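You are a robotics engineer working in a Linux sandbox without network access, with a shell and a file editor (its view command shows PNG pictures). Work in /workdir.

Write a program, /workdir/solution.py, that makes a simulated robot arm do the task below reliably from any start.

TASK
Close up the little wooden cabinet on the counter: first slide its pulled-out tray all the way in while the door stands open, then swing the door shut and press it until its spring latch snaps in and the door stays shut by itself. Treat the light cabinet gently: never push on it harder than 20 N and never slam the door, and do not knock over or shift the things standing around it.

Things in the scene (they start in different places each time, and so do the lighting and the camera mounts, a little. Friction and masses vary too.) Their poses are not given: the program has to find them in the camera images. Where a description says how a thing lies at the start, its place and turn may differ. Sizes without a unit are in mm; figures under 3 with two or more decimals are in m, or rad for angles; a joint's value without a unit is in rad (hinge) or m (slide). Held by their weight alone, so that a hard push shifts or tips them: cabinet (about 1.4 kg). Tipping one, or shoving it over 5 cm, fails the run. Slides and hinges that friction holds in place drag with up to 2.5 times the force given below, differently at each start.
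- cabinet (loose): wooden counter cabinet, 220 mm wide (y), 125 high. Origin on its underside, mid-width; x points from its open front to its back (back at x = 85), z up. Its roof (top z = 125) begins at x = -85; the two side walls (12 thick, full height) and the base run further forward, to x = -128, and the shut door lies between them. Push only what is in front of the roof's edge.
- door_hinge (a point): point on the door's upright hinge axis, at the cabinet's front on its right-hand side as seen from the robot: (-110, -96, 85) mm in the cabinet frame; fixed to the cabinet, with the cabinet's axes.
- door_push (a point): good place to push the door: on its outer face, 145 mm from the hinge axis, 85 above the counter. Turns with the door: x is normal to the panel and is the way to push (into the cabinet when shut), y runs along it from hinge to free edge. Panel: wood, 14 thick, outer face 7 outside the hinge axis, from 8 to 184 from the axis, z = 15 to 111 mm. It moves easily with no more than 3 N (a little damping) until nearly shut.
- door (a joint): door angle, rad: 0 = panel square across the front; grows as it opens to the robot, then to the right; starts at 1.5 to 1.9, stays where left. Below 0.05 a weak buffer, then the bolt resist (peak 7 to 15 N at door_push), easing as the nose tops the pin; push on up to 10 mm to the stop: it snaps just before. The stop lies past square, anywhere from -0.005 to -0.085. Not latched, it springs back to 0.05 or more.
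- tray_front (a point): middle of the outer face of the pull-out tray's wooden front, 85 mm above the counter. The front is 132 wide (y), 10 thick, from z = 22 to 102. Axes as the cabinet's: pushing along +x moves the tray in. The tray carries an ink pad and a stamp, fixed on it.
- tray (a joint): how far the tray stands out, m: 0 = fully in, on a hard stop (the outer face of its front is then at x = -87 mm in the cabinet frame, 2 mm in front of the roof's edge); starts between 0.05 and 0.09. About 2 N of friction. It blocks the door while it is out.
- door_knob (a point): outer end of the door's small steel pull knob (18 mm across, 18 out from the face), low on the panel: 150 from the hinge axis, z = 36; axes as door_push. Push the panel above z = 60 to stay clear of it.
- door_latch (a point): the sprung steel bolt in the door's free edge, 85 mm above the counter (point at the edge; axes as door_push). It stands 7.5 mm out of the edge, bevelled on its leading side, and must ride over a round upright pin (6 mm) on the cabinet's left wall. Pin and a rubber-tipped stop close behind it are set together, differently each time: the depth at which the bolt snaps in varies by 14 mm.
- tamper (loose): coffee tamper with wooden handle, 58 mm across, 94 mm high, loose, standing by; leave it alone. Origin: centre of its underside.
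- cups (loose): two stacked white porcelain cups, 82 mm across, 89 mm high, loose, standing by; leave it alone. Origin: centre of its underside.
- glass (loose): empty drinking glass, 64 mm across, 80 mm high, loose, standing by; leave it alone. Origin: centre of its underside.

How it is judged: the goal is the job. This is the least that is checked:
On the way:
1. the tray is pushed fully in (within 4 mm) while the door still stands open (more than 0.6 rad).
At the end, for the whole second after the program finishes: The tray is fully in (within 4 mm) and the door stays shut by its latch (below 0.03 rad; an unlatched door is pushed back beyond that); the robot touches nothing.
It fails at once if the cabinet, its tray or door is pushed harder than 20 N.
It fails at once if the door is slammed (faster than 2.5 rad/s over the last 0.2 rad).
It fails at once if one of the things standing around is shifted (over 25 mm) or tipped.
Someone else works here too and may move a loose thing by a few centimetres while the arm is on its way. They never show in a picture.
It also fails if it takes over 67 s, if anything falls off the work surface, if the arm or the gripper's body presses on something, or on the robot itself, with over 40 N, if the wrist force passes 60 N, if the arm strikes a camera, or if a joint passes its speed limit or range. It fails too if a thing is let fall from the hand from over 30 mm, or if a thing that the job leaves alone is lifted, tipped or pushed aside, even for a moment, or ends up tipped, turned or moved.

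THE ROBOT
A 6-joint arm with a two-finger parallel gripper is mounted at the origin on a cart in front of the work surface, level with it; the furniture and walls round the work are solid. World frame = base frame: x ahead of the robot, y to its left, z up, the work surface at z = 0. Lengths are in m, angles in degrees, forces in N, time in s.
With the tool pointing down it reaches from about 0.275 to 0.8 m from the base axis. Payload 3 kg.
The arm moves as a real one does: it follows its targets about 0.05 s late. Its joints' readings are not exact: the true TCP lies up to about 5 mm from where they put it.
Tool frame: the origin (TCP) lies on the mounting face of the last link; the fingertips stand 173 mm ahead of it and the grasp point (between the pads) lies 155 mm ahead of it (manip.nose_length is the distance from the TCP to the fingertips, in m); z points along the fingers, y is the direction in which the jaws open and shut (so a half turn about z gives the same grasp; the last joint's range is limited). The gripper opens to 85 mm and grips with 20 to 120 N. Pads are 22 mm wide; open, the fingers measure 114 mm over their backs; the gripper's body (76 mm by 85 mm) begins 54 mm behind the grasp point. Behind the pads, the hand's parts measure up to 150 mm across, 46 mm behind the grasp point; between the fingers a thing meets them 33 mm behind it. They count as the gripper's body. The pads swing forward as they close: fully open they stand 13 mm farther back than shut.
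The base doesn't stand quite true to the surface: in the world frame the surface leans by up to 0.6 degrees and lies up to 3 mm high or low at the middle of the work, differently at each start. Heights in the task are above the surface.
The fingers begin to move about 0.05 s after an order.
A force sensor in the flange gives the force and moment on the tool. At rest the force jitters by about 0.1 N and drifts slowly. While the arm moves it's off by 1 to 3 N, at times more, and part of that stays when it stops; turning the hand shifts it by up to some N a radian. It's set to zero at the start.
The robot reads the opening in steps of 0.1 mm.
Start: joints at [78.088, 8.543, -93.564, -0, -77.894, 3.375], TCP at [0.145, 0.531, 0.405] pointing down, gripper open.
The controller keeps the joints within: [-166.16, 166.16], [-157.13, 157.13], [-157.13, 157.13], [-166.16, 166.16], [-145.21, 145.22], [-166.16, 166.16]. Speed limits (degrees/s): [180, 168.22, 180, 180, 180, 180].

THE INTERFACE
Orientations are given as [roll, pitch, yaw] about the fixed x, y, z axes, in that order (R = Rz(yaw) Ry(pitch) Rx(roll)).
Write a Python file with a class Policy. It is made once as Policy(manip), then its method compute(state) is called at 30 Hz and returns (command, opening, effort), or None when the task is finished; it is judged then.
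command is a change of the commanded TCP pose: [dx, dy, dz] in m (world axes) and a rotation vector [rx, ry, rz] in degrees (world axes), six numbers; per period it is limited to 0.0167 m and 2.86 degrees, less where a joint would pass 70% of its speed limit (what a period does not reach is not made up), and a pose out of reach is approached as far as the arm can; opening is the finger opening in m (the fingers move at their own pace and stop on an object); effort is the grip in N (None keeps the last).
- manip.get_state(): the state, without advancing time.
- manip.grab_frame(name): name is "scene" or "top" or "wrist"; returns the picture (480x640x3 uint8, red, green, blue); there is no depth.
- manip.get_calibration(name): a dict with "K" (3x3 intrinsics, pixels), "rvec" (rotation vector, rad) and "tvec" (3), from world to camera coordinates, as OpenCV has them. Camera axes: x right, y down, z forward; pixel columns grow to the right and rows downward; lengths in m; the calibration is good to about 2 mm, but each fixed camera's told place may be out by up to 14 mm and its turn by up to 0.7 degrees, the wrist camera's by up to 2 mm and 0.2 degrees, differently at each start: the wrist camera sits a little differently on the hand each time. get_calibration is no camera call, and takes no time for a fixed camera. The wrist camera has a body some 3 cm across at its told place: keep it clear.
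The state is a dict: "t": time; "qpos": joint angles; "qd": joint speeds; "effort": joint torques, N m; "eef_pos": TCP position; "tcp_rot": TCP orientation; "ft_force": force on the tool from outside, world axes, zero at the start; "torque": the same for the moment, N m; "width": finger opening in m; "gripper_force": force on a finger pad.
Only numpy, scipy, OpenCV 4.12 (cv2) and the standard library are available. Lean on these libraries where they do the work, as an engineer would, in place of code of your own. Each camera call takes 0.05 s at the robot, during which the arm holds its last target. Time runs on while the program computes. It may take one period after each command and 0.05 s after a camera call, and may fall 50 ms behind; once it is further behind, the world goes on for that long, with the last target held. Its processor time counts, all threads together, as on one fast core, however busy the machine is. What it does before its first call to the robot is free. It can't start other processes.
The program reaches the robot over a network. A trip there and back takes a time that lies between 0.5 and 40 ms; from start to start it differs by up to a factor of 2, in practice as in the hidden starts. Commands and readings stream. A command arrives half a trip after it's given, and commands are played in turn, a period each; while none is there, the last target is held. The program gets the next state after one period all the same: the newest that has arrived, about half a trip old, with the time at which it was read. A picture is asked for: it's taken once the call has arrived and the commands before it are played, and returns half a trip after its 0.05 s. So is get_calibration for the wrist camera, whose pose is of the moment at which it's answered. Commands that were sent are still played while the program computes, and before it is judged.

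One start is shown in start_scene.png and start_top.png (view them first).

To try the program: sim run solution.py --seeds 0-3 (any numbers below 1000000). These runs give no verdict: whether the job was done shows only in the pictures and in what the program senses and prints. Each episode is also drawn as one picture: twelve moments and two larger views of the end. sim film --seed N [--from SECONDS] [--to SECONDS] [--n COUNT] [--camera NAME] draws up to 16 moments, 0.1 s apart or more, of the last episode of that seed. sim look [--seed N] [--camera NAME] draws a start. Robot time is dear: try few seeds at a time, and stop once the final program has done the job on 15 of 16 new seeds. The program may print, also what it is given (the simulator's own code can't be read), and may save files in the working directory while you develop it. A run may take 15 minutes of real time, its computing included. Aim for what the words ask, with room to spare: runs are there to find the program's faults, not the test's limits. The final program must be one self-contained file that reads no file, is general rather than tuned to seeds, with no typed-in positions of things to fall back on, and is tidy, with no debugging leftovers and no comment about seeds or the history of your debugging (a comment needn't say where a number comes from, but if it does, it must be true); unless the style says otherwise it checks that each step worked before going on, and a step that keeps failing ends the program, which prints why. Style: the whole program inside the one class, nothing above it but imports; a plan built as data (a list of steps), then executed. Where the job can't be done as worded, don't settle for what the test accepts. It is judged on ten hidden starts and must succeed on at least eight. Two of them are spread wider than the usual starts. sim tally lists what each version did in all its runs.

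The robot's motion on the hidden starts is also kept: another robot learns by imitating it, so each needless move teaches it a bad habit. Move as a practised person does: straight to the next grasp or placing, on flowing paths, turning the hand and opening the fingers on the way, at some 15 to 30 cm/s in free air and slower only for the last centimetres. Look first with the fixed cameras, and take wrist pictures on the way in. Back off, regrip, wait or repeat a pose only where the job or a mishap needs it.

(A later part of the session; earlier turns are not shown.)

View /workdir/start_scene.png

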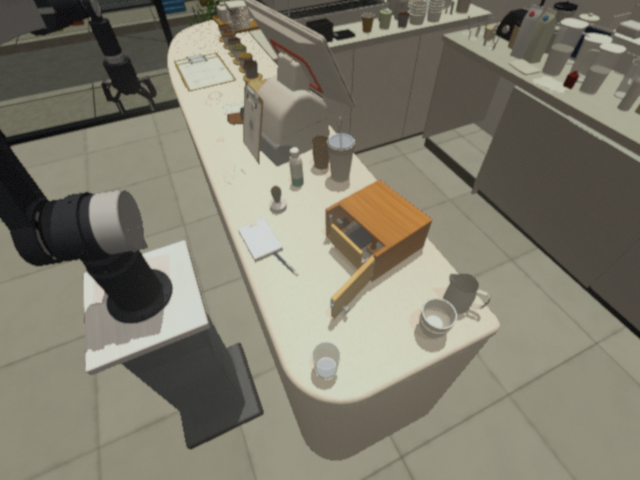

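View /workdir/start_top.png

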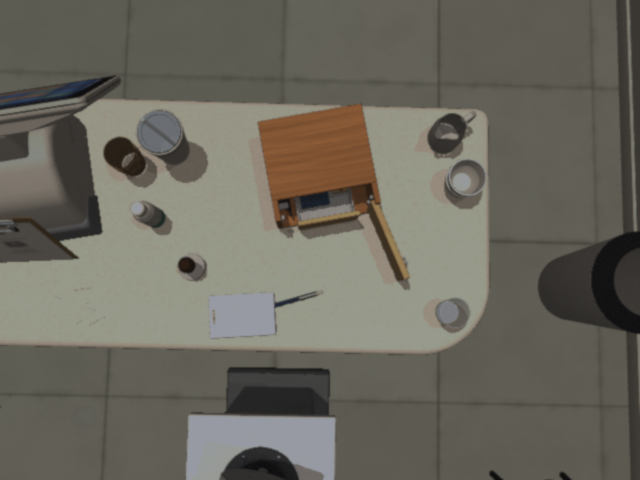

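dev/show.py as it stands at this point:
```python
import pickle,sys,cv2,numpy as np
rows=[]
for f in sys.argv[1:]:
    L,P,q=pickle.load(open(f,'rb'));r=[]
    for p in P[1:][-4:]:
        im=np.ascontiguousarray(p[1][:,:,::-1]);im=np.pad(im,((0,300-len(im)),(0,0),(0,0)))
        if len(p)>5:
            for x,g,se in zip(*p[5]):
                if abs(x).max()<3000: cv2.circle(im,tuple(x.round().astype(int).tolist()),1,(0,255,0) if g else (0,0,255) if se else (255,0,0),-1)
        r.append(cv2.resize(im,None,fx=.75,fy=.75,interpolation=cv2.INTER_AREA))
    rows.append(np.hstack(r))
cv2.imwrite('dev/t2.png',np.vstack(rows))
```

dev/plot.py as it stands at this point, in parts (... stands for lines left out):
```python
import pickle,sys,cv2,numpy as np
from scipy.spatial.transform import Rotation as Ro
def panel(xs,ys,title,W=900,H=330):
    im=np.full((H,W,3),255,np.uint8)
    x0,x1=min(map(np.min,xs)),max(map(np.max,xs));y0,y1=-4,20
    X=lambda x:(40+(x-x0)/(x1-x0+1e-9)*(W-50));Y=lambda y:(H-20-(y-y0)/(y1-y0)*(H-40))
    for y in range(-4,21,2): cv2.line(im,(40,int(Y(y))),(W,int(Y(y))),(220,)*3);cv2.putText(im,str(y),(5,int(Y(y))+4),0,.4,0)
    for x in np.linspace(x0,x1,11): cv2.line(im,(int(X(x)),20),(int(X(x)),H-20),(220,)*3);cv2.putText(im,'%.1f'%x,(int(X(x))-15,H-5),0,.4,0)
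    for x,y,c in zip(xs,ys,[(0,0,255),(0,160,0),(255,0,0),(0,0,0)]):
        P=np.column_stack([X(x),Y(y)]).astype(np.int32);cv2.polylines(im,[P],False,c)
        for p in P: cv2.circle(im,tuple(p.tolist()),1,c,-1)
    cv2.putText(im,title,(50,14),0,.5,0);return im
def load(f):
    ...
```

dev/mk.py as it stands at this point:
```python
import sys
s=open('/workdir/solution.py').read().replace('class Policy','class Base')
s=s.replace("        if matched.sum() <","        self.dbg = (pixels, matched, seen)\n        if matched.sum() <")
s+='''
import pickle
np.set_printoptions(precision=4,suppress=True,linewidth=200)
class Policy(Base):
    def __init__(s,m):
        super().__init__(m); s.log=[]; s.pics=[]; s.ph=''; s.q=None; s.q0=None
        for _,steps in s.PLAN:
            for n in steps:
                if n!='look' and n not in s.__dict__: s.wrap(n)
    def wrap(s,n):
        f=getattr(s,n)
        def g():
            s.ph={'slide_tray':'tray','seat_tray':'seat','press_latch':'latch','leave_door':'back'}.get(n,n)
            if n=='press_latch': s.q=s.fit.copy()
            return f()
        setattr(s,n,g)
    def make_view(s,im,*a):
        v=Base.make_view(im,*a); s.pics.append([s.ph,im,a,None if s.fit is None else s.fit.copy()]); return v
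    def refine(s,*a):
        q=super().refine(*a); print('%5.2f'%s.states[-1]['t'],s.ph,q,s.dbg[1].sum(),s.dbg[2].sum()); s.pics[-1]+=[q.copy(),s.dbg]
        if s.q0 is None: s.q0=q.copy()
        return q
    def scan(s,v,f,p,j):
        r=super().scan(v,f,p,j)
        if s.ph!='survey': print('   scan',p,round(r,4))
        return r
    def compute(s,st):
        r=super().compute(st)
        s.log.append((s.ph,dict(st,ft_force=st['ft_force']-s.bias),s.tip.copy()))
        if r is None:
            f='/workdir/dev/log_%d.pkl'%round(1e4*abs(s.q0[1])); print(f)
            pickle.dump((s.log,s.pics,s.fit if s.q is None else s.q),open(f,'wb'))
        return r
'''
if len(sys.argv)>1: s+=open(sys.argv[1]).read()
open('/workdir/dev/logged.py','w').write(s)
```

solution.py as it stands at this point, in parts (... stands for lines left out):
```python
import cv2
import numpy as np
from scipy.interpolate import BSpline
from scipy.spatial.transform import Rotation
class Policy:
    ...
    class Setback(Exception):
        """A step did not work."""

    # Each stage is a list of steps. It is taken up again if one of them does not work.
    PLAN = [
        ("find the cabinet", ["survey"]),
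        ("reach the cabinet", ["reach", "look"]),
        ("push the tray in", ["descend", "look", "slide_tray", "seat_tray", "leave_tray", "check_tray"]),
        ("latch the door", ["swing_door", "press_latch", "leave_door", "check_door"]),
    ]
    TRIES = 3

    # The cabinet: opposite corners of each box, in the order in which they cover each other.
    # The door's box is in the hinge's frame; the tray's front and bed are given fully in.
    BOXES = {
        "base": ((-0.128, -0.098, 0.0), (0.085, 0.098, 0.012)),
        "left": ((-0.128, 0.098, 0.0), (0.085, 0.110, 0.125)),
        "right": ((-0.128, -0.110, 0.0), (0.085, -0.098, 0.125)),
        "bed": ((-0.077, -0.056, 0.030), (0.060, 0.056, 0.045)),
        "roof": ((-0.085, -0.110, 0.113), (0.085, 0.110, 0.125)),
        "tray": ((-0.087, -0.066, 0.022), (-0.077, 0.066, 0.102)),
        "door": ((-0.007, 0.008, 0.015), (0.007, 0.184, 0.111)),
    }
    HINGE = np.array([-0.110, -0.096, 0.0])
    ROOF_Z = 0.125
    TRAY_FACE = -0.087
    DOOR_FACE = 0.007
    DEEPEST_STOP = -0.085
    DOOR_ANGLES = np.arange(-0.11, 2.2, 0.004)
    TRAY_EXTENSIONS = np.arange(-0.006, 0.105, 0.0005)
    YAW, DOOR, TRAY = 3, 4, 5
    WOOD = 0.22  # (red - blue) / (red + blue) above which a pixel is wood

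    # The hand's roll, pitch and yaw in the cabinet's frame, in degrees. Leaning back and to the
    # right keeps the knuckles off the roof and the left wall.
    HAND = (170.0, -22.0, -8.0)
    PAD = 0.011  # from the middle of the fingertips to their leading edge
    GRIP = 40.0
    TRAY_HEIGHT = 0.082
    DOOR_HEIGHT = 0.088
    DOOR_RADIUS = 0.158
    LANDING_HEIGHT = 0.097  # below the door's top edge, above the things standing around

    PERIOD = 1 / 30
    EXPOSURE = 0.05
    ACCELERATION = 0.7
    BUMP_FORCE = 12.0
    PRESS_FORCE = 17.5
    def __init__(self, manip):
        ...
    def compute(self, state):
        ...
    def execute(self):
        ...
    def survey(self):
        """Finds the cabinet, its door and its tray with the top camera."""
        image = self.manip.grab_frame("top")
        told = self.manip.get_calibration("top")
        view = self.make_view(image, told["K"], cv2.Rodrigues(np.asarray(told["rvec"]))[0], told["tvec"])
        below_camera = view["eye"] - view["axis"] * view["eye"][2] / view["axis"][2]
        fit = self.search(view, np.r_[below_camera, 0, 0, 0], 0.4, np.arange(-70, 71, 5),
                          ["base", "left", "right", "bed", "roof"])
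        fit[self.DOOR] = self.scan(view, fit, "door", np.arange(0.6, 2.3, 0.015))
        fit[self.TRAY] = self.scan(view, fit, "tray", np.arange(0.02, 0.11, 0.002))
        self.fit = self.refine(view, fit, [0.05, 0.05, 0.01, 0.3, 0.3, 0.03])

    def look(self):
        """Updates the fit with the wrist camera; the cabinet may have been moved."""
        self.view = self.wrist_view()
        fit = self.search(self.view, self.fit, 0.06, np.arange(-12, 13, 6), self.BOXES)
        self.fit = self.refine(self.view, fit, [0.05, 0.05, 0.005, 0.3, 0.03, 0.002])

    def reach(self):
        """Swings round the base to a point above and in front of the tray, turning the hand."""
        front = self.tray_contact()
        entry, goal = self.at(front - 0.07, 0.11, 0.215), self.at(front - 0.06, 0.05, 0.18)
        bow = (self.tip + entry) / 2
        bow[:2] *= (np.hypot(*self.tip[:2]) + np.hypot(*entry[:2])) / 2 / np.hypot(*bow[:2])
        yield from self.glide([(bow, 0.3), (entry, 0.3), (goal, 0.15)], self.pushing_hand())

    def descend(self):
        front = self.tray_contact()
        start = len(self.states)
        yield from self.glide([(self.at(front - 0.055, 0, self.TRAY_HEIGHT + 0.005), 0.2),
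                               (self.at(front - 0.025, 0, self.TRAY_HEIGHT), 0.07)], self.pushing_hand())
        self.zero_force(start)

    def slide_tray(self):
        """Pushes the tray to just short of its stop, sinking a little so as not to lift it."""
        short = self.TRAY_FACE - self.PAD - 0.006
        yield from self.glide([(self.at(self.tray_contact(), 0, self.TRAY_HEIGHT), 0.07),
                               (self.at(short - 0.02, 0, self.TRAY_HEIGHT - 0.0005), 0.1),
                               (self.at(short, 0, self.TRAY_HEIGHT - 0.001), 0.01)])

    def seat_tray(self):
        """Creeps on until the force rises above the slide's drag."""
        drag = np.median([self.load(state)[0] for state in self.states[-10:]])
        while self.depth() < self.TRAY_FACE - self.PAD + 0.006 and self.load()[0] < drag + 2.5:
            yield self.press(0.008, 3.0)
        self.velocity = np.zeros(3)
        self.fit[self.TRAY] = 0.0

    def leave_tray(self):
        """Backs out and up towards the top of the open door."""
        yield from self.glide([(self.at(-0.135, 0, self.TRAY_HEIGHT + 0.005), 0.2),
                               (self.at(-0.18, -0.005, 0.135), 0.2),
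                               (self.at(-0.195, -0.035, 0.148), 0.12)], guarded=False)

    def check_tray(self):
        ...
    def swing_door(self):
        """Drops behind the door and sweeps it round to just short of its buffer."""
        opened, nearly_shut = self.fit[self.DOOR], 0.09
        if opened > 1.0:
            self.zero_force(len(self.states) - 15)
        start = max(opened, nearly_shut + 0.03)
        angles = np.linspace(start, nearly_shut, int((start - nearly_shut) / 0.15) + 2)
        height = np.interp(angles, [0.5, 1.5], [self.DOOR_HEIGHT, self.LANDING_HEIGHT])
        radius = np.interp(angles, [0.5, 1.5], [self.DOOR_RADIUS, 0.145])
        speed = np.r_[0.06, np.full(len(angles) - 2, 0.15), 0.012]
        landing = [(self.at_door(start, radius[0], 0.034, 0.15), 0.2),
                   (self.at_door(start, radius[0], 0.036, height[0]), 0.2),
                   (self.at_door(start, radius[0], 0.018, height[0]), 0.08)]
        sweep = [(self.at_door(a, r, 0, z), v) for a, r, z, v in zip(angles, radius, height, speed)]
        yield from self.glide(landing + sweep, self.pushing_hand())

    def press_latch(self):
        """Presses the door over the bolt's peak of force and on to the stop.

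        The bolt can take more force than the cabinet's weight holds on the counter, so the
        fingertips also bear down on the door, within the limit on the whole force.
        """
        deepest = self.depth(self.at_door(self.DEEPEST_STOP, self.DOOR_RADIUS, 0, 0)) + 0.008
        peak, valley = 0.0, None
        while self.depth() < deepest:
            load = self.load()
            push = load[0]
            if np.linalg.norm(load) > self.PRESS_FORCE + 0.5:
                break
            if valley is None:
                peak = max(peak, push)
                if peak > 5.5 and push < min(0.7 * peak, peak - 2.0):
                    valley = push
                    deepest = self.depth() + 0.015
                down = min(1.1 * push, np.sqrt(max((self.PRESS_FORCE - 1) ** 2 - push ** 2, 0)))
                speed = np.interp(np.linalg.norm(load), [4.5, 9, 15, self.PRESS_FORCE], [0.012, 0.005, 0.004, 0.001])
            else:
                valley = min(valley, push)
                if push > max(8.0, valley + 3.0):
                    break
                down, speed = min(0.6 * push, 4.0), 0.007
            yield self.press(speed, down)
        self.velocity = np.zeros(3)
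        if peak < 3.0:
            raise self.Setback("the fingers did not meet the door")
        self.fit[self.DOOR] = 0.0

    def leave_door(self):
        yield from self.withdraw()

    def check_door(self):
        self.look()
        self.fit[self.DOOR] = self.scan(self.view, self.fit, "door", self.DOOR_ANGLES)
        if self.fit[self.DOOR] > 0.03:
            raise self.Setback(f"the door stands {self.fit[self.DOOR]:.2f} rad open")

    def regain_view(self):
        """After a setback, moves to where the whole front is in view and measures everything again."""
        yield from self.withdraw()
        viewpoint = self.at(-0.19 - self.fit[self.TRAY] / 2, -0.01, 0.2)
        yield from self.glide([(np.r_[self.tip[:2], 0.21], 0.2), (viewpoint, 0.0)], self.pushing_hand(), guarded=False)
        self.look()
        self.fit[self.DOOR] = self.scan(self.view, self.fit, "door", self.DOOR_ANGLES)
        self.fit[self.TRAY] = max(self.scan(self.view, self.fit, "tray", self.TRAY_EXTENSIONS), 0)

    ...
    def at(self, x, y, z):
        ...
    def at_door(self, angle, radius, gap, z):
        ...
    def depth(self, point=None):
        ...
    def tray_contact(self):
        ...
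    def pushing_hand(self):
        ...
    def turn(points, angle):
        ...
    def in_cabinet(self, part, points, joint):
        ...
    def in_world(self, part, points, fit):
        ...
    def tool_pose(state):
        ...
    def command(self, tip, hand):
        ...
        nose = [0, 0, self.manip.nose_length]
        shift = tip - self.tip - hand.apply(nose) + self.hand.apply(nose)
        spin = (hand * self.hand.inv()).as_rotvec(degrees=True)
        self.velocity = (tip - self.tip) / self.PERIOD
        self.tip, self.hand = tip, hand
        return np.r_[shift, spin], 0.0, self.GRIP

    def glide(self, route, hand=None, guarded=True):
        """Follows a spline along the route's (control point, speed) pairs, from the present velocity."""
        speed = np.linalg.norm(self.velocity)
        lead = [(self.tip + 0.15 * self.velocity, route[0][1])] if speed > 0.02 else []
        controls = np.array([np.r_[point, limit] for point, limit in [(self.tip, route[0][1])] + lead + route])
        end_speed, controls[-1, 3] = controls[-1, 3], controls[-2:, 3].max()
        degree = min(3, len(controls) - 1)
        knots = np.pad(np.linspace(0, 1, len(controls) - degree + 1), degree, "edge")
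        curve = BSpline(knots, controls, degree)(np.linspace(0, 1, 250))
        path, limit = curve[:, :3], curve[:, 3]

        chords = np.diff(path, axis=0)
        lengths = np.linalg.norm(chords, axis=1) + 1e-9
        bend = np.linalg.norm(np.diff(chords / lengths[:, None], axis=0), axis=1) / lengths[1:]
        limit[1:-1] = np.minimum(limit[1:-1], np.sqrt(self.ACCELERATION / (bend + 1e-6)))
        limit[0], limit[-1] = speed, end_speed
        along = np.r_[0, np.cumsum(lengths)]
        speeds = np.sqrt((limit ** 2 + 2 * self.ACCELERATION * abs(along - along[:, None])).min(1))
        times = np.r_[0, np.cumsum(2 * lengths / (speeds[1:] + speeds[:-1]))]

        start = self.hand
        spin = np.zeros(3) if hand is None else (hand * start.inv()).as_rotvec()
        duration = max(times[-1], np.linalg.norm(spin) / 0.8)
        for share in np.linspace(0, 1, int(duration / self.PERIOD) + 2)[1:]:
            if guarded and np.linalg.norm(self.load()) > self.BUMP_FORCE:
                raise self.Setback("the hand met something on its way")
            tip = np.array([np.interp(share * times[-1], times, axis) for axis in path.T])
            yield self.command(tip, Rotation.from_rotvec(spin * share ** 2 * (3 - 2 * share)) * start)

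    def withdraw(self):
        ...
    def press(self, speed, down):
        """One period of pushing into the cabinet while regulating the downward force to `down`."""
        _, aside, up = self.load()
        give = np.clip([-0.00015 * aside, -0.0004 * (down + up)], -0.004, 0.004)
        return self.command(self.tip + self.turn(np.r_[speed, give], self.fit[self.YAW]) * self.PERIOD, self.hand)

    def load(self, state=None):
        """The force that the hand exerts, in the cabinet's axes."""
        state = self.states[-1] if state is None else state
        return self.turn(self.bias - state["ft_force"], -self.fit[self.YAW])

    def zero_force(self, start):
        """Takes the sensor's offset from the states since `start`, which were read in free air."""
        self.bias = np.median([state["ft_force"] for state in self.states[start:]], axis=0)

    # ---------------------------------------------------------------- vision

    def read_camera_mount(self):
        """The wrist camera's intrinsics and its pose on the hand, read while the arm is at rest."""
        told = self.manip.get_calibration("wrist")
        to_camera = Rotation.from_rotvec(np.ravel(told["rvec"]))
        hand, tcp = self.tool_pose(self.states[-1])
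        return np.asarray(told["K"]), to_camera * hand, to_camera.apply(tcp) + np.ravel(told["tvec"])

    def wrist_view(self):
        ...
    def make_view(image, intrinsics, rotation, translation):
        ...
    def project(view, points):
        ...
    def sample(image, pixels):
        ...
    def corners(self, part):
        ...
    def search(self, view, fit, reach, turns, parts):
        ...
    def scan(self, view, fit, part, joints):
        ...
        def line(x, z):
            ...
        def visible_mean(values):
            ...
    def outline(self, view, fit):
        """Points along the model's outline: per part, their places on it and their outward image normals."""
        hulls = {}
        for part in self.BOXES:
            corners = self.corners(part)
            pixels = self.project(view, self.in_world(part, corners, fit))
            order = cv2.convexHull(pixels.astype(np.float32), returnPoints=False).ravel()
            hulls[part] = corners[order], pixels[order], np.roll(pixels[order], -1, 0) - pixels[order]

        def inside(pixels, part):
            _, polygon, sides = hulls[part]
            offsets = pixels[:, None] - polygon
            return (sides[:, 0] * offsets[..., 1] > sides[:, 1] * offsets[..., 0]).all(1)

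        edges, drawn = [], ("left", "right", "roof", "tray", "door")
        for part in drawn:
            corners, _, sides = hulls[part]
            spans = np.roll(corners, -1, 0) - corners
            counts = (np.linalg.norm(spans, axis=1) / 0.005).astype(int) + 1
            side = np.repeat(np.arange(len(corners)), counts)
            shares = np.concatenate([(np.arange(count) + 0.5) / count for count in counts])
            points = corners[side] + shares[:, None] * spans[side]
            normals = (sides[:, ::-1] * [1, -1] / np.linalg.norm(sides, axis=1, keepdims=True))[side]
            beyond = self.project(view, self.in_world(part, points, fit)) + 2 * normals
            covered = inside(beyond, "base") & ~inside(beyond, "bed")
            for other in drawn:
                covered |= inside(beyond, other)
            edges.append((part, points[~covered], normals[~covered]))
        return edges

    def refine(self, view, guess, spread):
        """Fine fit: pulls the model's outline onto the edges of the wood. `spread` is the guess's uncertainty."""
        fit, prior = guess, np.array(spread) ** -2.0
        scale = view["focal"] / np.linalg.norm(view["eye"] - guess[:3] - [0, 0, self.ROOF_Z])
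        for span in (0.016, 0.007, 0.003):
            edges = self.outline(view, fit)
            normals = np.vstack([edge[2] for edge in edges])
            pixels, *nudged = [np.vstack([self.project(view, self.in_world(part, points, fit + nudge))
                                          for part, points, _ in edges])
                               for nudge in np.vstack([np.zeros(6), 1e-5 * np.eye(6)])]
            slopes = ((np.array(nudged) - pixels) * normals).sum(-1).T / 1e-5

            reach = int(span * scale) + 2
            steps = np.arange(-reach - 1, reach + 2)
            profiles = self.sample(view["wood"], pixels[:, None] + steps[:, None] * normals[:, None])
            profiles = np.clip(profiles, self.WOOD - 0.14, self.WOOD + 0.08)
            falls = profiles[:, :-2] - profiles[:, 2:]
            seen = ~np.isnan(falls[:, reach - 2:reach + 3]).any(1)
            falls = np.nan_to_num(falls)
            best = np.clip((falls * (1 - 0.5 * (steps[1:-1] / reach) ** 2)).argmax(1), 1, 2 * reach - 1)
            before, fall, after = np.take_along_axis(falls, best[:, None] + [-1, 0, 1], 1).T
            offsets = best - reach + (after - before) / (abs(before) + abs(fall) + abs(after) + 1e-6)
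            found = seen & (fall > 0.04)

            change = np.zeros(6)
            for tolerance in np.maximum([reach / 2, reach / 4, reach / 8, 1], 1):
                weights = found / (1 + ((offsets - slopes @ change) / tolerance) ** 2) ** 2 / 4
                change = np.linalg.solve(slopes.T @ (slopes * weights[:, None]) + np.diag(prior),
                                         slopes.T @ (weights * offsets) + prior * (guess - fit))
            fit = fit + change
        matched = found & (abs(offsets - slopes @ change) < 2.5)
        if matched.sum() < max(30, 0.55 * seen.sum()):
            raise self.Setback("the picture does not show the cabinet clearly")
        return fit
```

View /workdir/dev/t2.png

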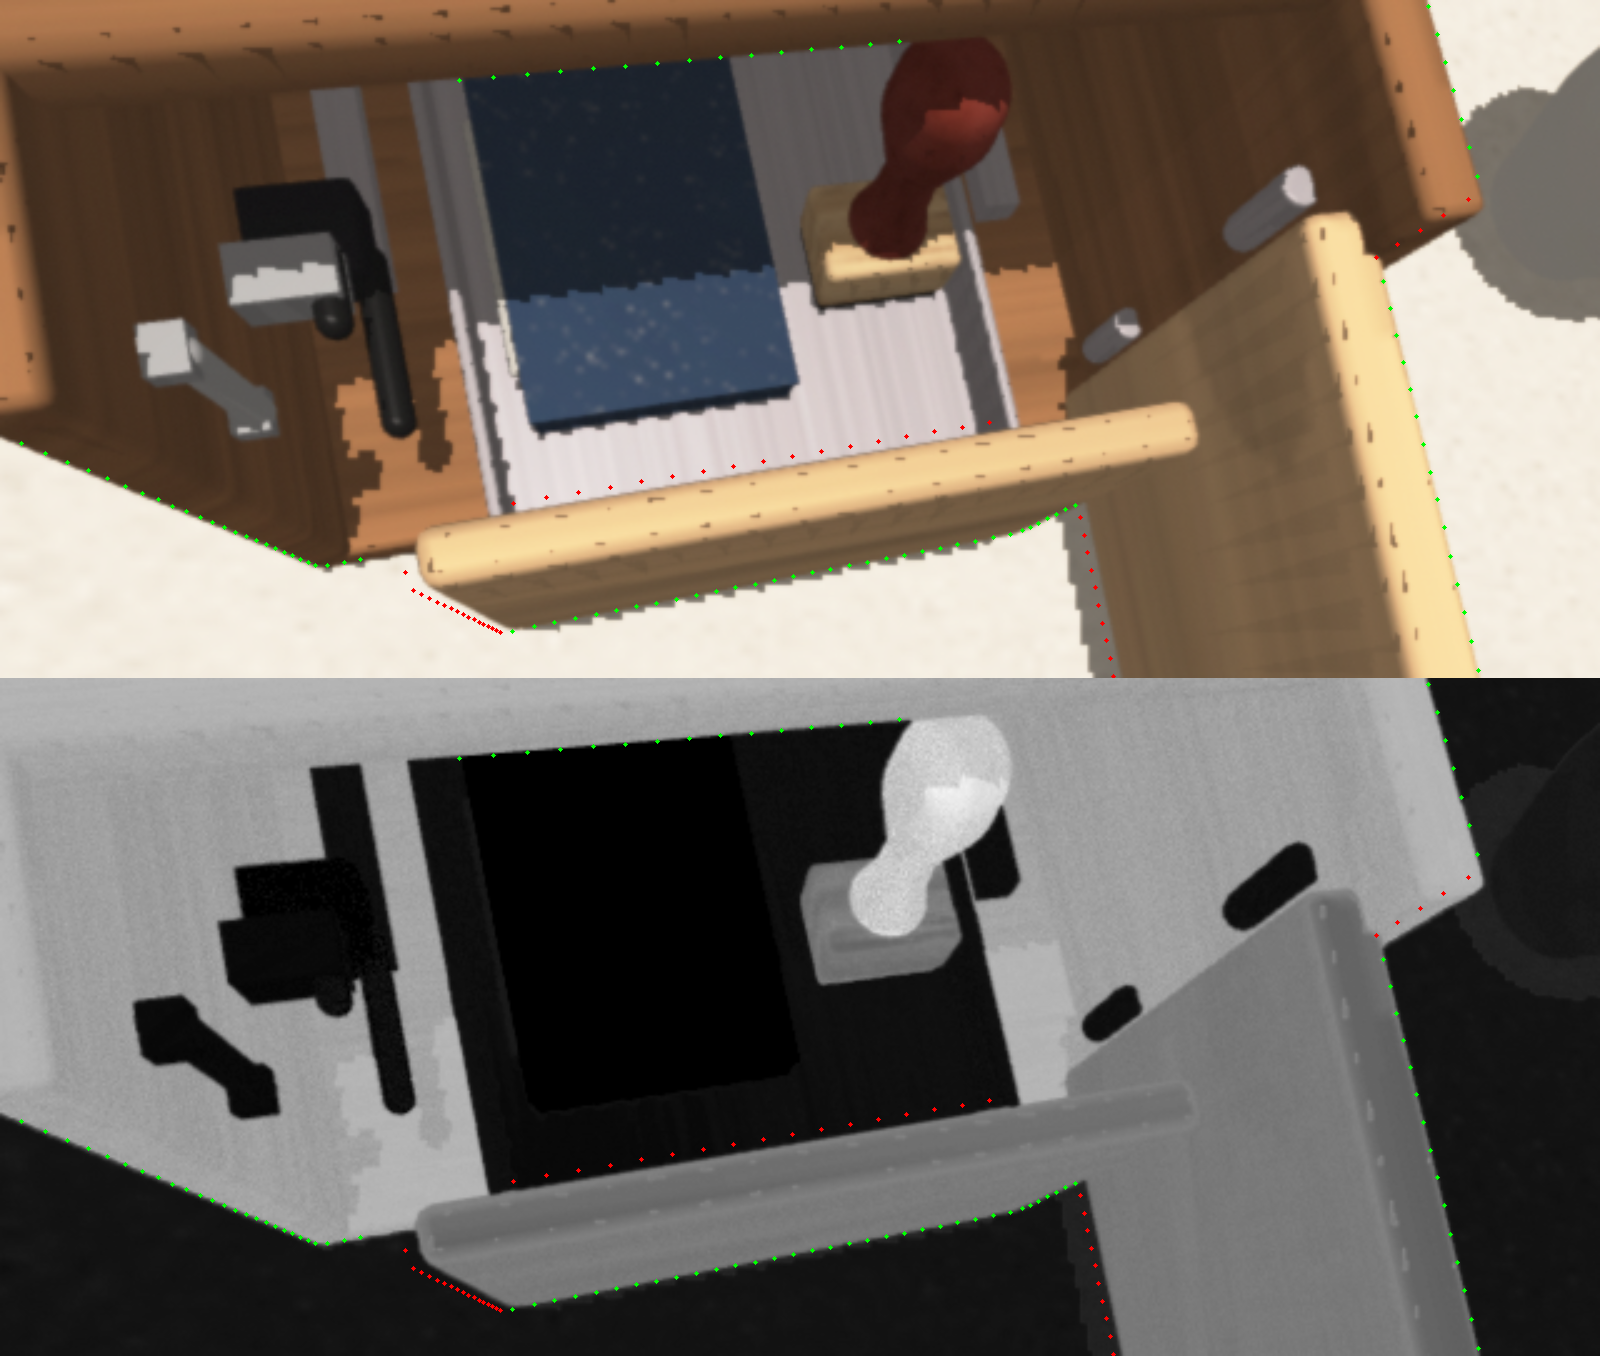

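```bash
cd /workdir; cat > dev/ed.py <<'E'
def edit(*pairs):
    s=open('/workdir/solution.py').read()
    for a,b in pairs:
        assert s.count(a)==1,a
        s=s.replace(a,b)
    open('/workdir/solution.py','w').write(s)
E
cd dev; python3 - <<'E'
from ed import edit
edit(("(170.0, -22.0, -8.0)","(-170.0, -22.0, -8.0)"),
("reach / 8, 1], 1)","reach / 8, 0], max(1, 0.001 * scale))"),
("slopes @ change) < 2.5)","slopes @ change) < max(2.5, 0.003 * scale))"),
("self.TRAY_HEIGHT - 0.0005","self.TRAY_HEIGHT - 0.003"),("self.TRAY_HEIGHT - 0.001","self.TRAY_HEIGHT - 0.004"),
("TRAY_HEIGHT = 0.082","TRAY_HEIGHT = 0.084"),
("np.median([self.load(state)[0] for state in self.states[-10:]])","np.clip(np.percentile([self.load(state)[0] for state in self.states[-25:]], 65), 3.0, 5.5)"))
E
cd ..; python3 dev/mk.py; sed -i 's/y0,y1=-4,20/y0,y1=-12,16/;s/range(-4,21,2)/range(-12,17,2)/' dev/plot.py; sim run dev/logged.py --seeds 4-7;python3 dev/plot.py $(ls -tr dev/log_*.pkl | tail -4);python3 dev/show.py $(ls -tr dev/log_*.pkl | tail -4)
```

View /workdir/dev/t.png

View /workdir/dev/t2.png

```text
seed 4: ran (14.85 s, 0.15 s of it while the program computed)
  peaks (forces smoothed over 0.04 s; joint_speed as a share of its limit): {'wrist_N': 16.31, 'joint_speed': 0.25}
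  printed:
     0.00 survey [ 0.7247 -0.0211 -0.0272  0.1685  1.7438  0.0651] 456 462
     2.63 reach [ 0.7336 -0.0227 -0.0078  0.1903  1.755   0.0677] 192 195
     3.43 descend [ 0.7336 -0.0205 -0.0065  0.1959  1.7625  0.0683] 139 145
     5.83 check_tray [ 0.7316 -0.0224 -0.0052  0.1791  1.7496  0.    ] 129 130
       scan tray 0.0015
    13.48 check_door [ 0.7309 -0.0248 -0.0039  0.1801  0.      0.    ] 98 98
       scan door -0.042
    The tray is in and the door is latched.
    /workdir/dev/log_211.pkl
seed 5: ran (13.83 s, 0.13 s of it while the program computed)
  peaks (forces smoothed over 0.04 s; joint_speed as a share of its limit): {'wrist_N': 14.2, 'joint_speed': 0.23}
  printed:
     0.00 survey [ 0.7234 -0.0811 -0.0216 -0.0995  1.5217  0.0632] 457 462
     2.65 reach [ 0.7219 -0.0833 -0.0108 -0.0935  1.5268  0.0655] 207 219
     3.45 descend [ 0.7228 -0.0827 -0.0065 -0.0917  1.5042  0.0665] 138 152
     6.02 check_tray [ 0.7223 -0.0804 -0.0077 -0.0963  1.5288  0.    ] 135 135
       scan tray 0.0015
    12.47 check_door [ 0.7207 -0.0821 -0.0068 -0.0946  0.      0.    ] 101 101
       scan door -0.014
    The tray is in and the door is latched.
    /workdir/dev/log_811.pkl
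seed 6: ran (15.1 s)
  peaks (forces smoothed over 0.04 s; joint_speed as a share of its limit): {'wrist_N': 15.88, 'joint_speed': 0.31}
  printed:
     0.00 survey [ 0.6785 -0.1183 -0.0175  0.1724  1.8888  0.079 ] 369 452
     2.73 reach [ 0.6783 -0.1131 -0.005   0.1732  1.8916  0.0782] 192 195
     3.49 descend [ 0.6775 -0.1124 -0.0033  0.1741  1.8973  0.078 ] 137 137
     6.25 check_tray [ 0.6757 -0.1138 -0.0028  0.1614  1.8942  0.    ] 126 126
       scan tray 0.001
    13.74 check_door [ 0.6747 -0.1153 -0.0035  0.161   0.      0.    ] 97 97
       scan door -0.038
    The tray is in and the door is latched.
    /workdir/dev/log_1183.pkl
seed 7: ran (14.55 s, 0.12 s of it while the program computed)
  peaks (forces smoothed over 0.04 s; joint_speed as a share of its limit): {'wrist_N': 17.1, 'joint_speed': 0.27}
  printed:
     0.00 survey [ 0.6939 -0.1108 -0.0155 -0.0546  1.6325  0.0829] 468 471
     2.73 reach [ 0.6888 -0.11   -0.0067 -0.0565  1.6159  0.0868] 214 214
     3.52 descend [ 0.6866 -0.1143  0.0024 -0.029   1.6159  0.0855] 88 130
     6.68 check_tray [ 0.6867 -0.1101 -0.003  -0.0628  1.6219  0.    ] 132 133
       scan tray 0.002
    13.18 check_door [ 0.6865 -0.1109 -0.0042 -0.0616  0.      0.    ] 96 96
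       scan door 0.014
    The tray is in and the door is latched.
    /workdir/dev/log_1108.pkl
seed 4 drawn, picture: /workdir/pics/film_11_4.png
seed 5 drawn, picture: /workdir/pics/film_11_5.png
seed 6 drawn, picture: /workdir/pics/film_11_6.png
seed 7 drawn, picture: /workdir/pics/film_11_7.png
4 run
```

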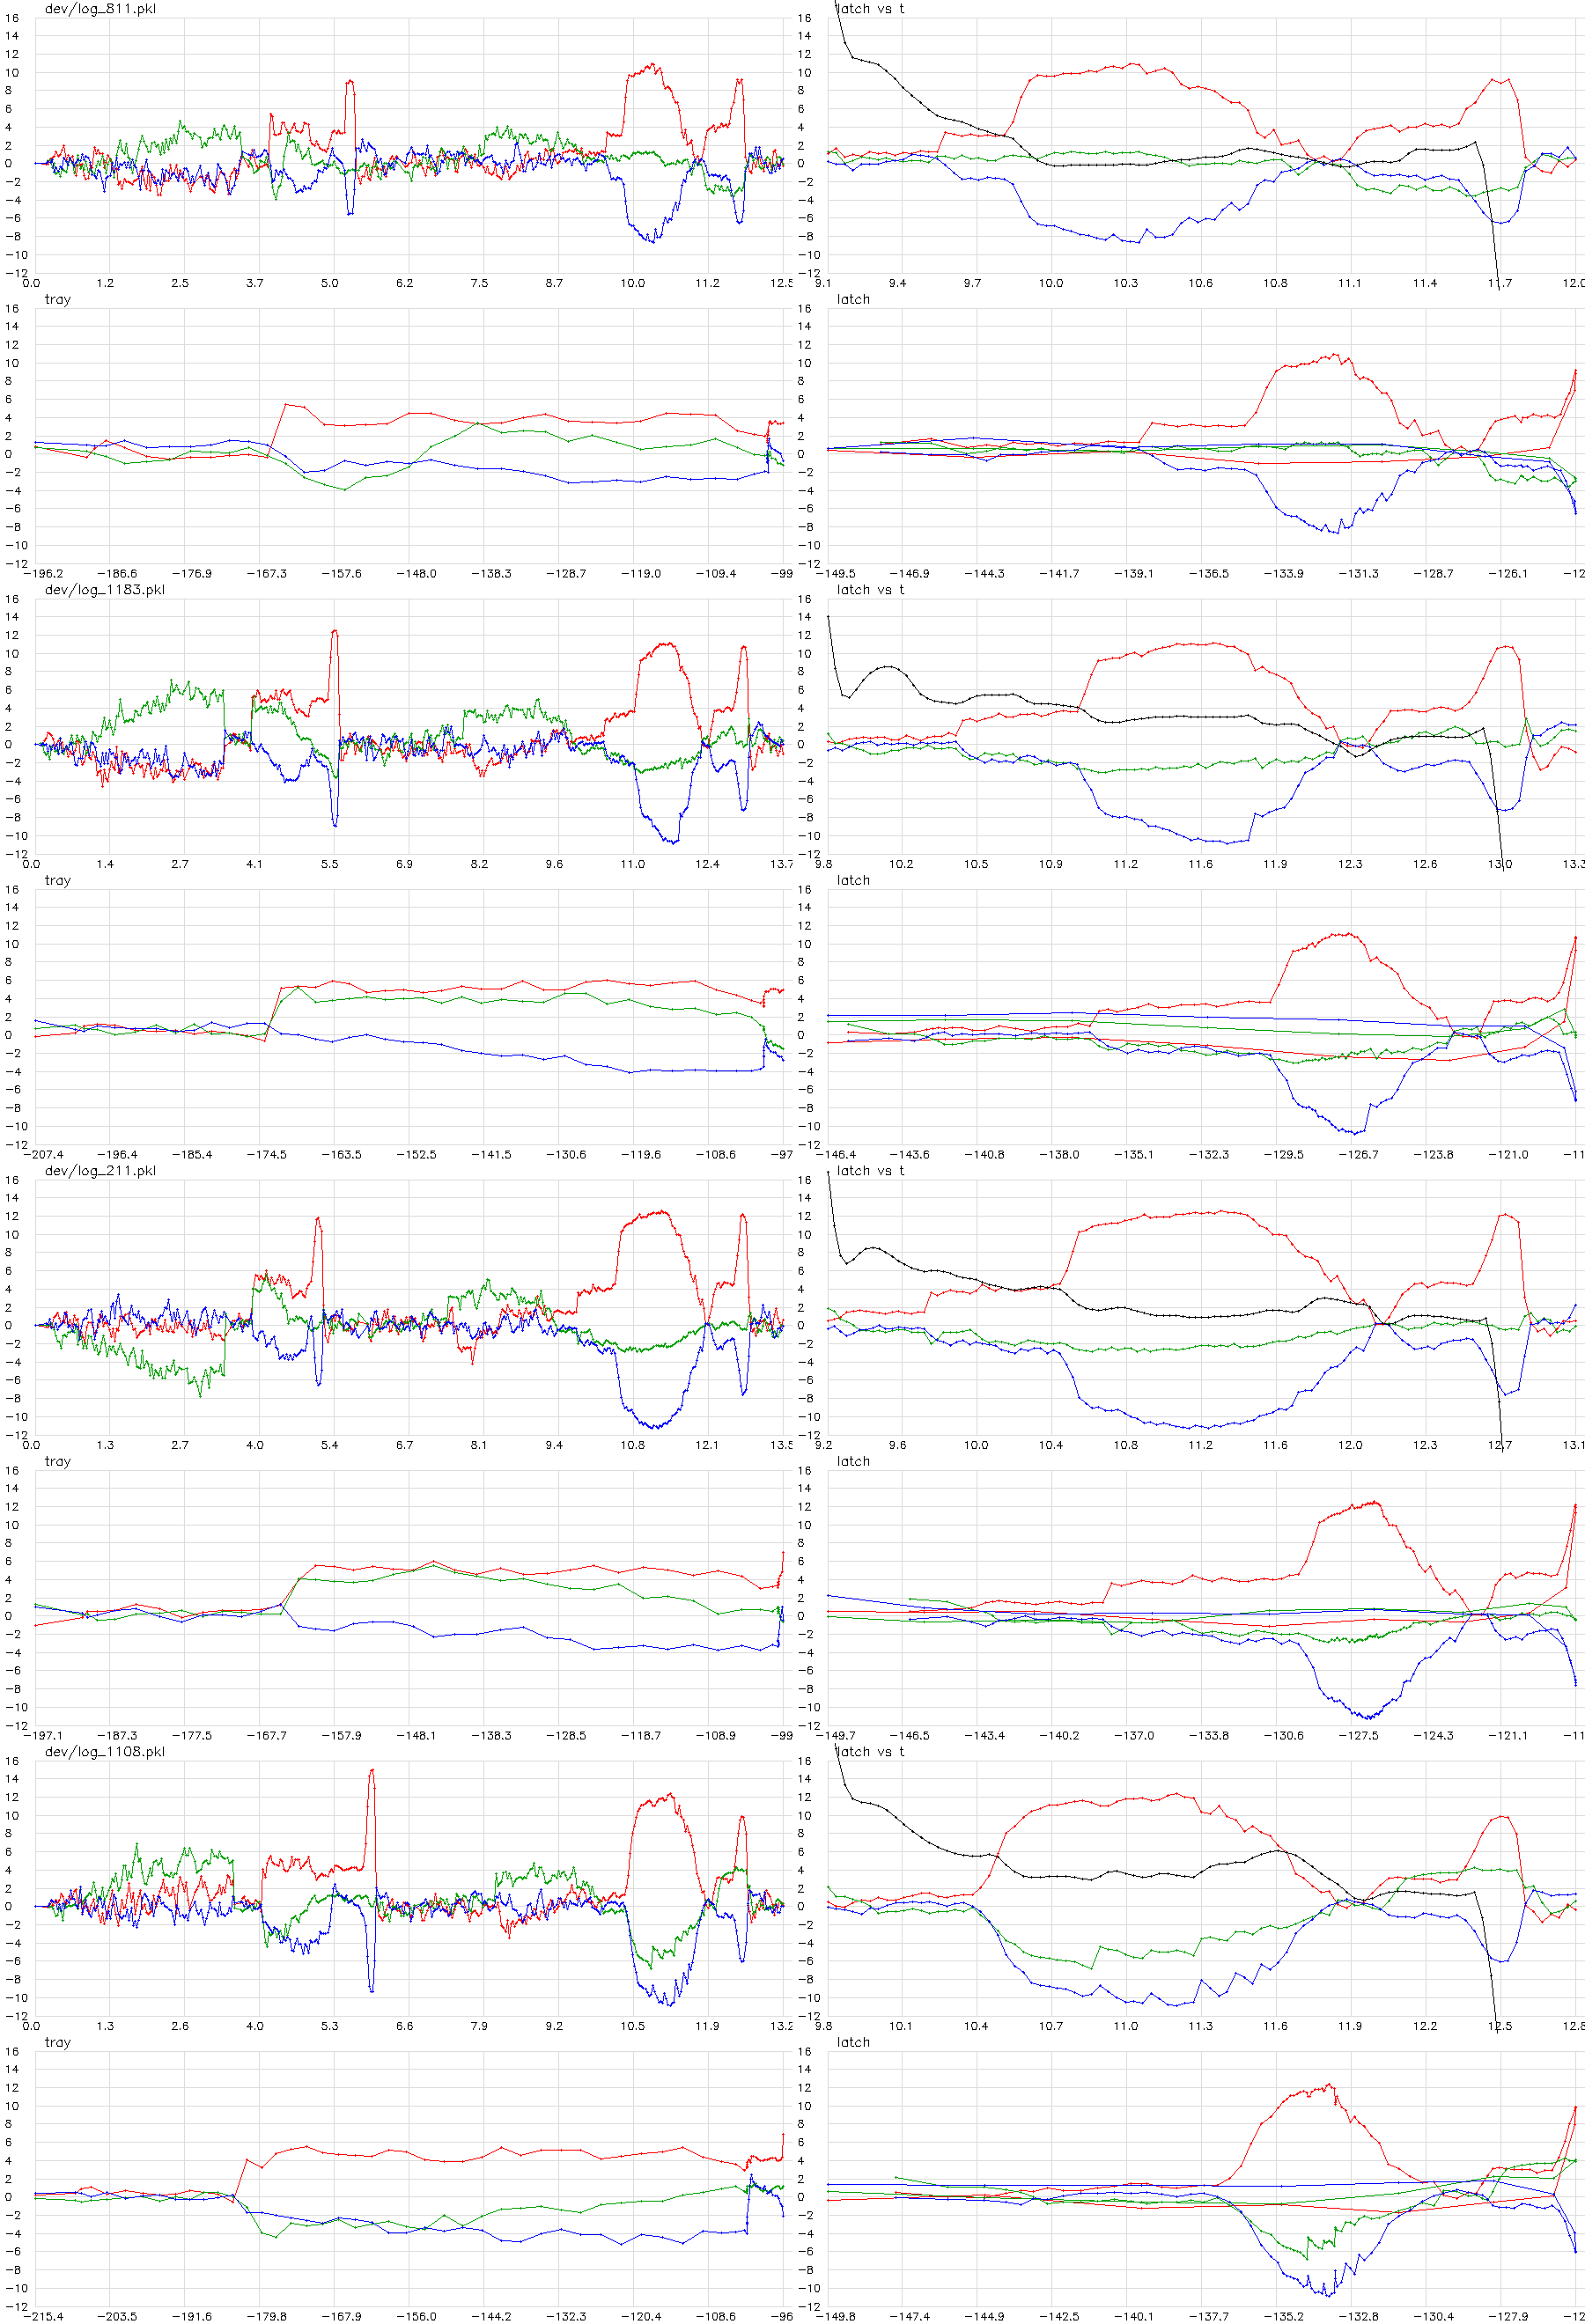

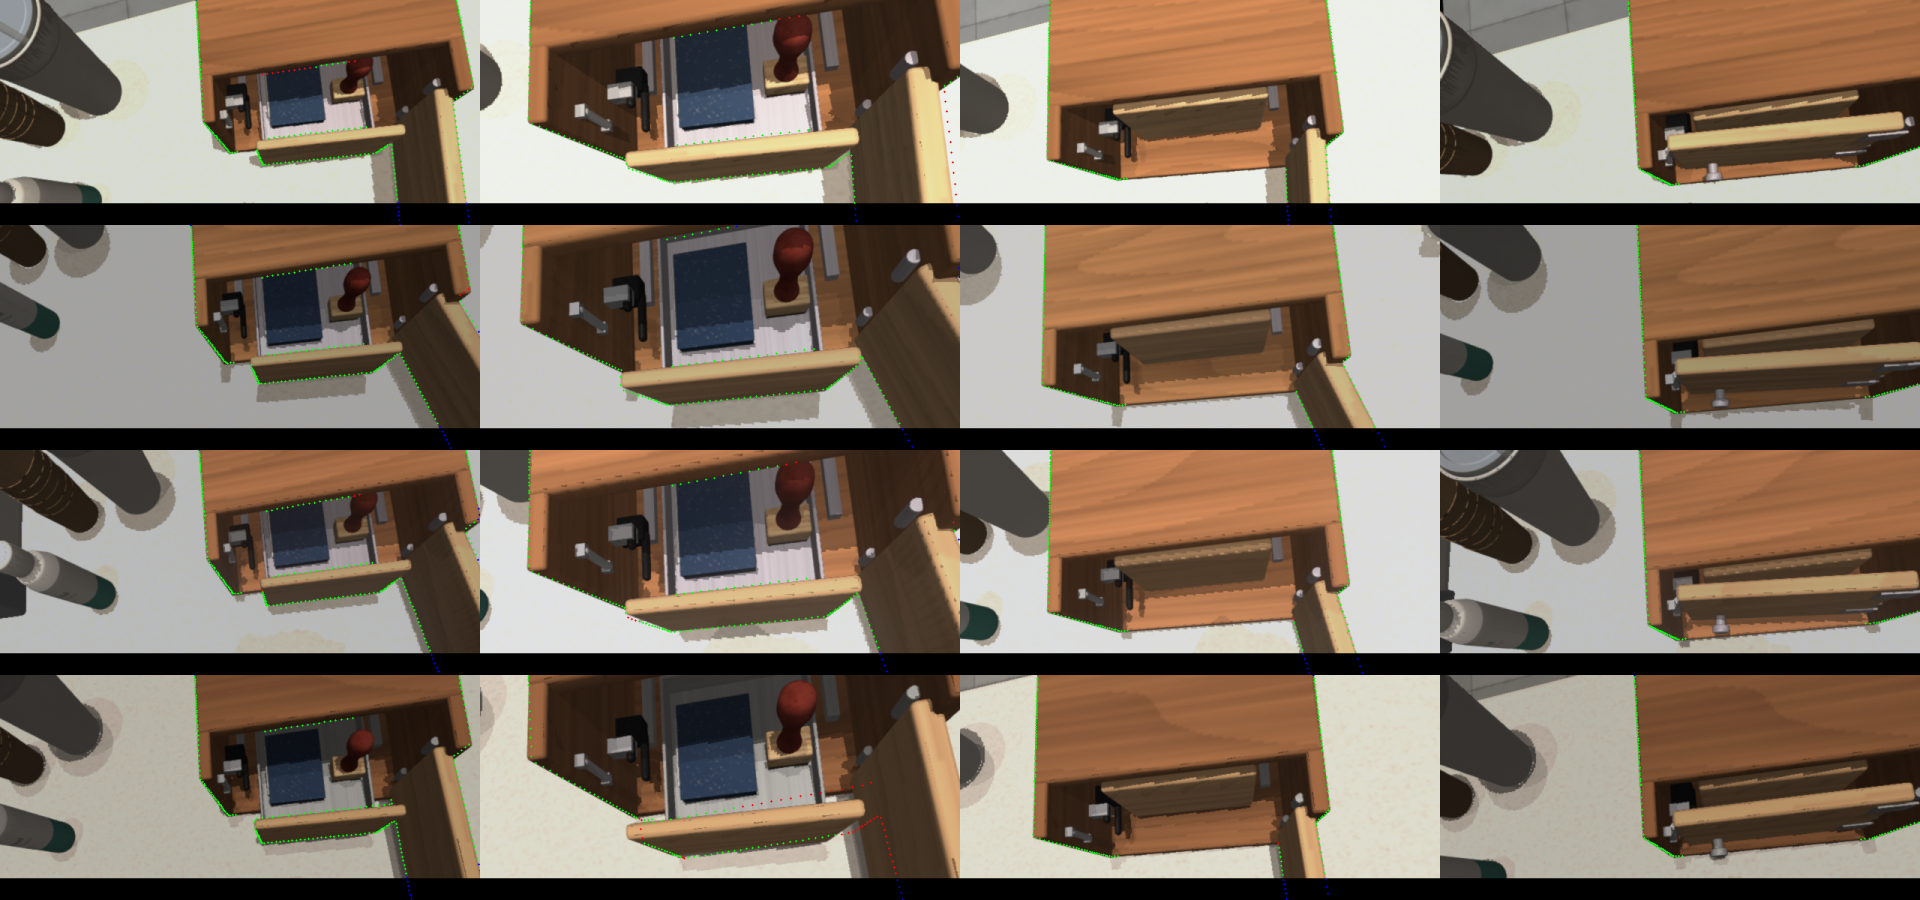

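```bash
cd /workdir/dev; python3 - <<'E'
from ed import edit
s=open('../solution.py').read()
def between(a,b): return s[s.index(a):s.index(b)]
edit(
('"slide_tray", "seat_tray", ','"push_tray", '),
(between('    def slide_tray','    def leave_tray'),'''    def push_tray(self):
        """Slides the tray in, easing off towards its stop, until the force rises above the slide's drag."""
        stop = self.TRAY_FACE - self.PAD
        touch = self.tray_contact()
        drags = [3.0]
        while self.depth() < stop + 0.007:
            load, remaining = self.load(), stop - self.depth()
            if remaining > 0.01:
                if np.linalg.norm(load) > self.BUMP_FORCE:
                    raise self.Setback("the tray sticks")
                if self.depth() > touch + 0.01:
                    drags.append(load[0])
            elif load[0] > np.clip(np.median(drags), 3.0, 5.5) + 2.0:
                break
            speed = np.clip(4.0 * (remaining - 0.002), 0.005, 0.09)
            yield self.press(min(speed, np.linalg.norm(self.velocity) + 0.015), 2.0)
        self.velocity = np.zeros(3)
        self.fit[self.TRAY] = 0.0

'''),
(between('    def press_latch','    def leave_door'),'''    def press_latch(self):
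        """Presses the door over the bolt's peak of force and on to the stop.

        The bolt can take more force than the cabinet's weight holds on the counter, so the
        fingertips also bear down on the door, and harder if the cabinet seems to be slipping.
        """
        deepest = self.depth(self.at_door(self.DEEPEST_STOP, self.DOOR_RADIUS, 0, 0)) + 0.008
        peak, resisted, crested = 0.0, 0.0, False
        while self.depth() < deepest:
            push, total = self.load()[0], np.linalg.norm(self.load())
            if total > self.PRESS_FORCE + 0.5 or (crested and push > max(7.5, lowest + 3.0)):
                break
            peak = max(peak, push)
            if crested:
                lowest = min(lowest, push)
                speed, down = 0.006, min(0.5 * push, 4.0)
            else:
                slipping = np.clip((resisted - 0.003) / 0.002, 0, 1)
                allowed = self.PRESS_FORCE - 2.0 * (1 - slipping)
                down = min((0.75 + 0.45 * slipping) * push, np.sqrt(max(allowed ** 2 - push ** 2, 0)))
                speed = np.interp(total, [4.5, 9.0, 15.0, self.PRESS_FORCE], [0.012, 0.005, 0.004, 0.001])
                resisted += speed * self.PERIOD * (push > 6.0)
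                if peak > 5.5 and push < min(0.7 * peak, peak - 2.0):
                    crested, lowest, deepest = True, push, self.depth() + 0.015
            yield self.press(speed, down)
        self.velocity = np.zeros(3)
        if peak < 3.0:
            raise self.Setback("the fingers did not meet the door")
        self.fit[self.DOOR] = 0.0

'''),
("peak, resisted, crested = 0.0, 0.0, False","peak, lowest, resisted, crested = 0.0, 0.0, 0.0, False"),
("-0.00015 * aside","-0.0003 * aside"),
("if self.fit[self.DOOR] > 0.03:","if self.fit[self.DOOR] > self.LATCHED:"),
("    DOOR_ANGLES =","    LATCHED = 0.035  # between the angles of a latched door and one that has sprung back\n    DOOR_ANGLES ="),
('''        self.fit = self.refine(view, fit, [0.05, 0.05, 0.01, 0.3, 0.3, 0.03])
''','''        self.accept(*self.refine(view, fit, [0.05, 0.05, 0.01, 0.3, 0.3, 0.03]))
        self.fit[2] = 0.0
'''),
(between('        fit = self.search(self.view','    def reach'),'''        spread = [0.05, 0.05, 0.005, 0.3, 0.03, 0.002]
        fits = [self.refine(self.view, self.fit, spread)]
        if fits[0][1] < 0.9:
            moved = self.search(self.view, self.fit, 0.06, np.arange(-15, 16, 5), self.BOXES)
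            fits.append(self.refine(self.view, moved, spread))
        self.accept(*max(fits, key=lambda found: found[1]))

'''),
('''    def read_camera_mount(self):''','''    def accept(self, fit, agreement):
        if agreement < 0.6:
            raise self.Setback("the picture does not show the cabinet clearly")
        self.fit = fit

    def read_camera_mount(self):'''),
('''        if matched.sum() < max(30, 0.55 * seen.sum()):
            raise self.Setback("the picture does not show the cabinet clearly")
        return fit
''','''        return fit, matched.sum() / max(seen.sum(), 60)
'''),
('''        """Fine fit: pulls the model's outline onto the edges of the wood. `spread` is the guess's uncertainty."""''',
'''        """Fine fit: pulls the model's outline onto the edges of the wood.

        `spread` is the guess's uncertainty. Returns the fit and the share of its outline that lies on an edge.
        """'''),
("(0.016, 0.007, 0.003)","(0.018, 0.01, 0.005, 0.003)"),
('''        edges, drawn = [], ("left", "right", "roof", "tray", "door")
        for part in drawn:''','''        edges, solid = [], ("left", "right", "roof", "tray", "door")
        for part in solid + ("base",):'''),
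('''            covered = inside(beyond, "base") & ~inside(beyond, "bed")
            for other in drawn:''','''            covered = inside(beyond, "bed") if part == "base" else inside(beyond, "base") & ~inside(beyond, "bed")
            for other in solid:'''),
("(goal, 0.15)], self.pushing_hand())","(goal, 0.15)], self.pushing_hand(), guard=20.0)\n        self.zero_force(10)"),
("        start = len(self.states)\n",""),("self.zero_force(start)","self.zero_force(15)"),
("        if opened > 1.0:\n            self.zero_force(len(self.states) - 15)\n","        self.zero_force(12)\n"),
('''    def zero_force(self, start):
        """Takes the sensor's offset from the states since `start`, which were read in free air."""''','''    def zero_force(self, count):
        """Takes the sensor's offset from the last `count` states, which were read in free air."""'''),
("self.states[start:]","self.states[-count:]"),
("hand=None, guarded=True","hand=None, guard=BUMP_FORCE"),
("guarded and np.linalg.norm(self.load()) > self.BUMP_FORCE","guard and np.linalg.norm(self.load()) > guard"),
)
s=open('../solution.py').read().replace('guarded=False','guard=None');open('../solution.py','w').write(s)
m=open('mk.py').read()
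m=m.replace('''"        if matched.sum() <","        self.dbg = (pixels, matched, seen)\\n        if matched.sum() <"''','''"        return fit, matched","        self.dbg = (pixels, matched, seen)\\n        return fit, matched"''')
m=m.replace("'slide_tray':'tray','seat_tray':'seat'","'push_tray':'tray'").replace("q=super().refine(*a);","r=super().refine(*a);q=r[0];").replace("s.pics[-1]+=[q.copy(),s.dbg]","s.pics[-1][4:]=[q.copy(),s.dbg]").replace("        return q\n","        return r\n")
m=m.replace("; print(f)","; print(f)\n            for p in ('tray','leave_tray','swing_door','latch','back'): print(p,max([np.linalg.norm(l[1]['ft_force']).round(1) for l in s.log if l[0]==p]+[0]),end='; ')")
open('mk.py','w').write(m)
E
cd ..; python3 dev/mk.py; cat > dev/t5.py <<'E'
import sys;sys.path[:0]=['.','dev']
from solution import *;import pickle,time
np.set_printoptions(precision=4,suppress=True,linewidth=200);cv2.setNumThreads(1)
V=Policy(None);rng=np.random.default_rng(0)
for f in sys.argv[1:]:
    L,P,q=pickle.load(open(f,'rb'))
    Q=np.array([l[1]['qpos'] for l in L]);print(f,Q.min(0).round(),Q.max(0).round())
    for p in P[1:]:
        V.wrist_view=lambda:V.make_view(p[1],*p[2]);V.fit=p[3].copy()
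        if p[0]=='reach':V.fit[2]=0
        t=time.time();V.look();t=time.time()-t;ref=V.fit.copy();ag=V.refine(V.view,ref,[.05,.05,.005,.3,.03,.002])[1]
        bad=fail=0
        for k in range(25):
            a=rng.uniform(0,6.3);r=rng.uniform(.01,.05);V.fit=ref+[r*np.cos(a),r*np.sin(a),0,rng.uniform(-.15,.15),0,0]
            try:V.look()
            except V.Setback:fail+=1;continue
            e=V.fit-ref
            if np.hypot(*e[:2])>.004 or abs(e[3])>.02:bad+=1;print('     bad',e)
        print('  ',p[0],ref,round(ag,2),round(t,3),'bad',bad,'fail',fail)
E
OMP_NUM_THREADS=1 python3 dev/t5.py $(ls -tr dev/log_*.pkl | tail -4)
```

```text
dev/log_811.pkl [ -31.  -19. -131.   -3.  -78.  -33.] [ 78.  13. -94.  23. -34.  22.]
   reach [ 0.7221 -0.0834 -0.0108 -0.0943  1.528   0.066 ] 0.99 0.074 bad 0 fail 0
     bad [-0.0026 -0.005   0.0057  0.005   0.     -0.0008]
     bad [-0.0025 -0.0049  0.0057  0.0052  0.     -0.0008]
   descend [ 0.7227 -0.0816 -0.0086 -0.1015  1.5373  0.0658] 0.93 0.07 bad 2 fail 1
   check_tray [ 0.7221 -0.0804 -0.0078 -0.0973  1.5312  0.    ] 1.0 0.038 bad 0 fail 1
     bad [-0.0423  0.0042 -0.     -0.0004  0.      0.    ]
   check_door [ 0.7208 -0.0811 -0.0106 -0.0978  0.      0.    ] 0.97 0.052 bad 1 fail 2
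dev/log_1183.pkl [ -45.  -32. -132.   -0.  -78.  -63.] [ 78.  16. -94.  28. -42.   3.]
   reach [ 0.6781 -0.1129 -0.0051  0.1758  1.8889  0.0781] 0.98 0.072 bad 0 fail 0
   descend [ 0.6774 -0.1124 -0.0034  0.1727  1.9022  0.078 ] 1.0 0.033 bad 0 fail 1
   check_tray [ 0.6754 -0.1139 -0.0028  0.1603  1.8988  0.    ] 1.0 0.038 bad 0 fail 1
     bad [-0.0429 -0.0069 -0.     -0.0021  0.      0.    ]
   check_door [ 0.6742 -0.1146 -0.0063  0.161   0.      0.    ] 1.0 0.054 bad 1 fail 0
dev/log_211.pkl [ -33.  -22. -126.   -1.  -78.  -52.] [ 78.  16. -94.  27. -39.   6.]
   reach [ 0.7335 -0.0227 -0.0078  0.1911  1.754   0.0677] 0.98 0.073 bad 0 fail 0
   descend [ 0.7337 -0.0203 -0.0067  0.1959  1.766   0.0684] 0.96 0.037 bad 0 fail 1
   check_tray [ 0.7312 -0.0225 -0.0052  0.1777  1.7547  0.    ] 1.0 0.075 bad 0 fail 1
     bad [-0.0349 -0.0063 -0.     -0.0013  0.      0.    ]
     bad [-0.0434 -0.0078  0.     -0.001   0.      0.    ]
   check_door [ 0.7304 -0.0238 -0.0078  0.1787  0.      0.    ] 1.0 0.059 bad 2 fail 2
dev/log_1108.pkl [ -39.  -29. -133.   -3.  -78.  -45.] [ 78.  10. -94.  26. -35.  17.]
   reach [ 0.6879 -0.1105 -0.0067 -0.0621  1.6229  0.0859] 0.98 0.074 bad 0 fail 0
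     bad [-0.0025 -0.0038  0.0044  0.0042  0.     -0.0018]
   descend [ 0.6891 -0.1094 -0.006  -0.0641  1.6516  0.0865] 0.97 0.06 bad 1 fail 1
   check_tray [ 0.6866 -0.1101 -0.003  -0.0634  1.6235  0.    ] 1.0 0.062 bad 0 fail 1
   check_door [ 0.6865 -0.1105 -0.0058 -0.0636  0.      0.    ] 0.97 0.03 bad 0 fail 4
```

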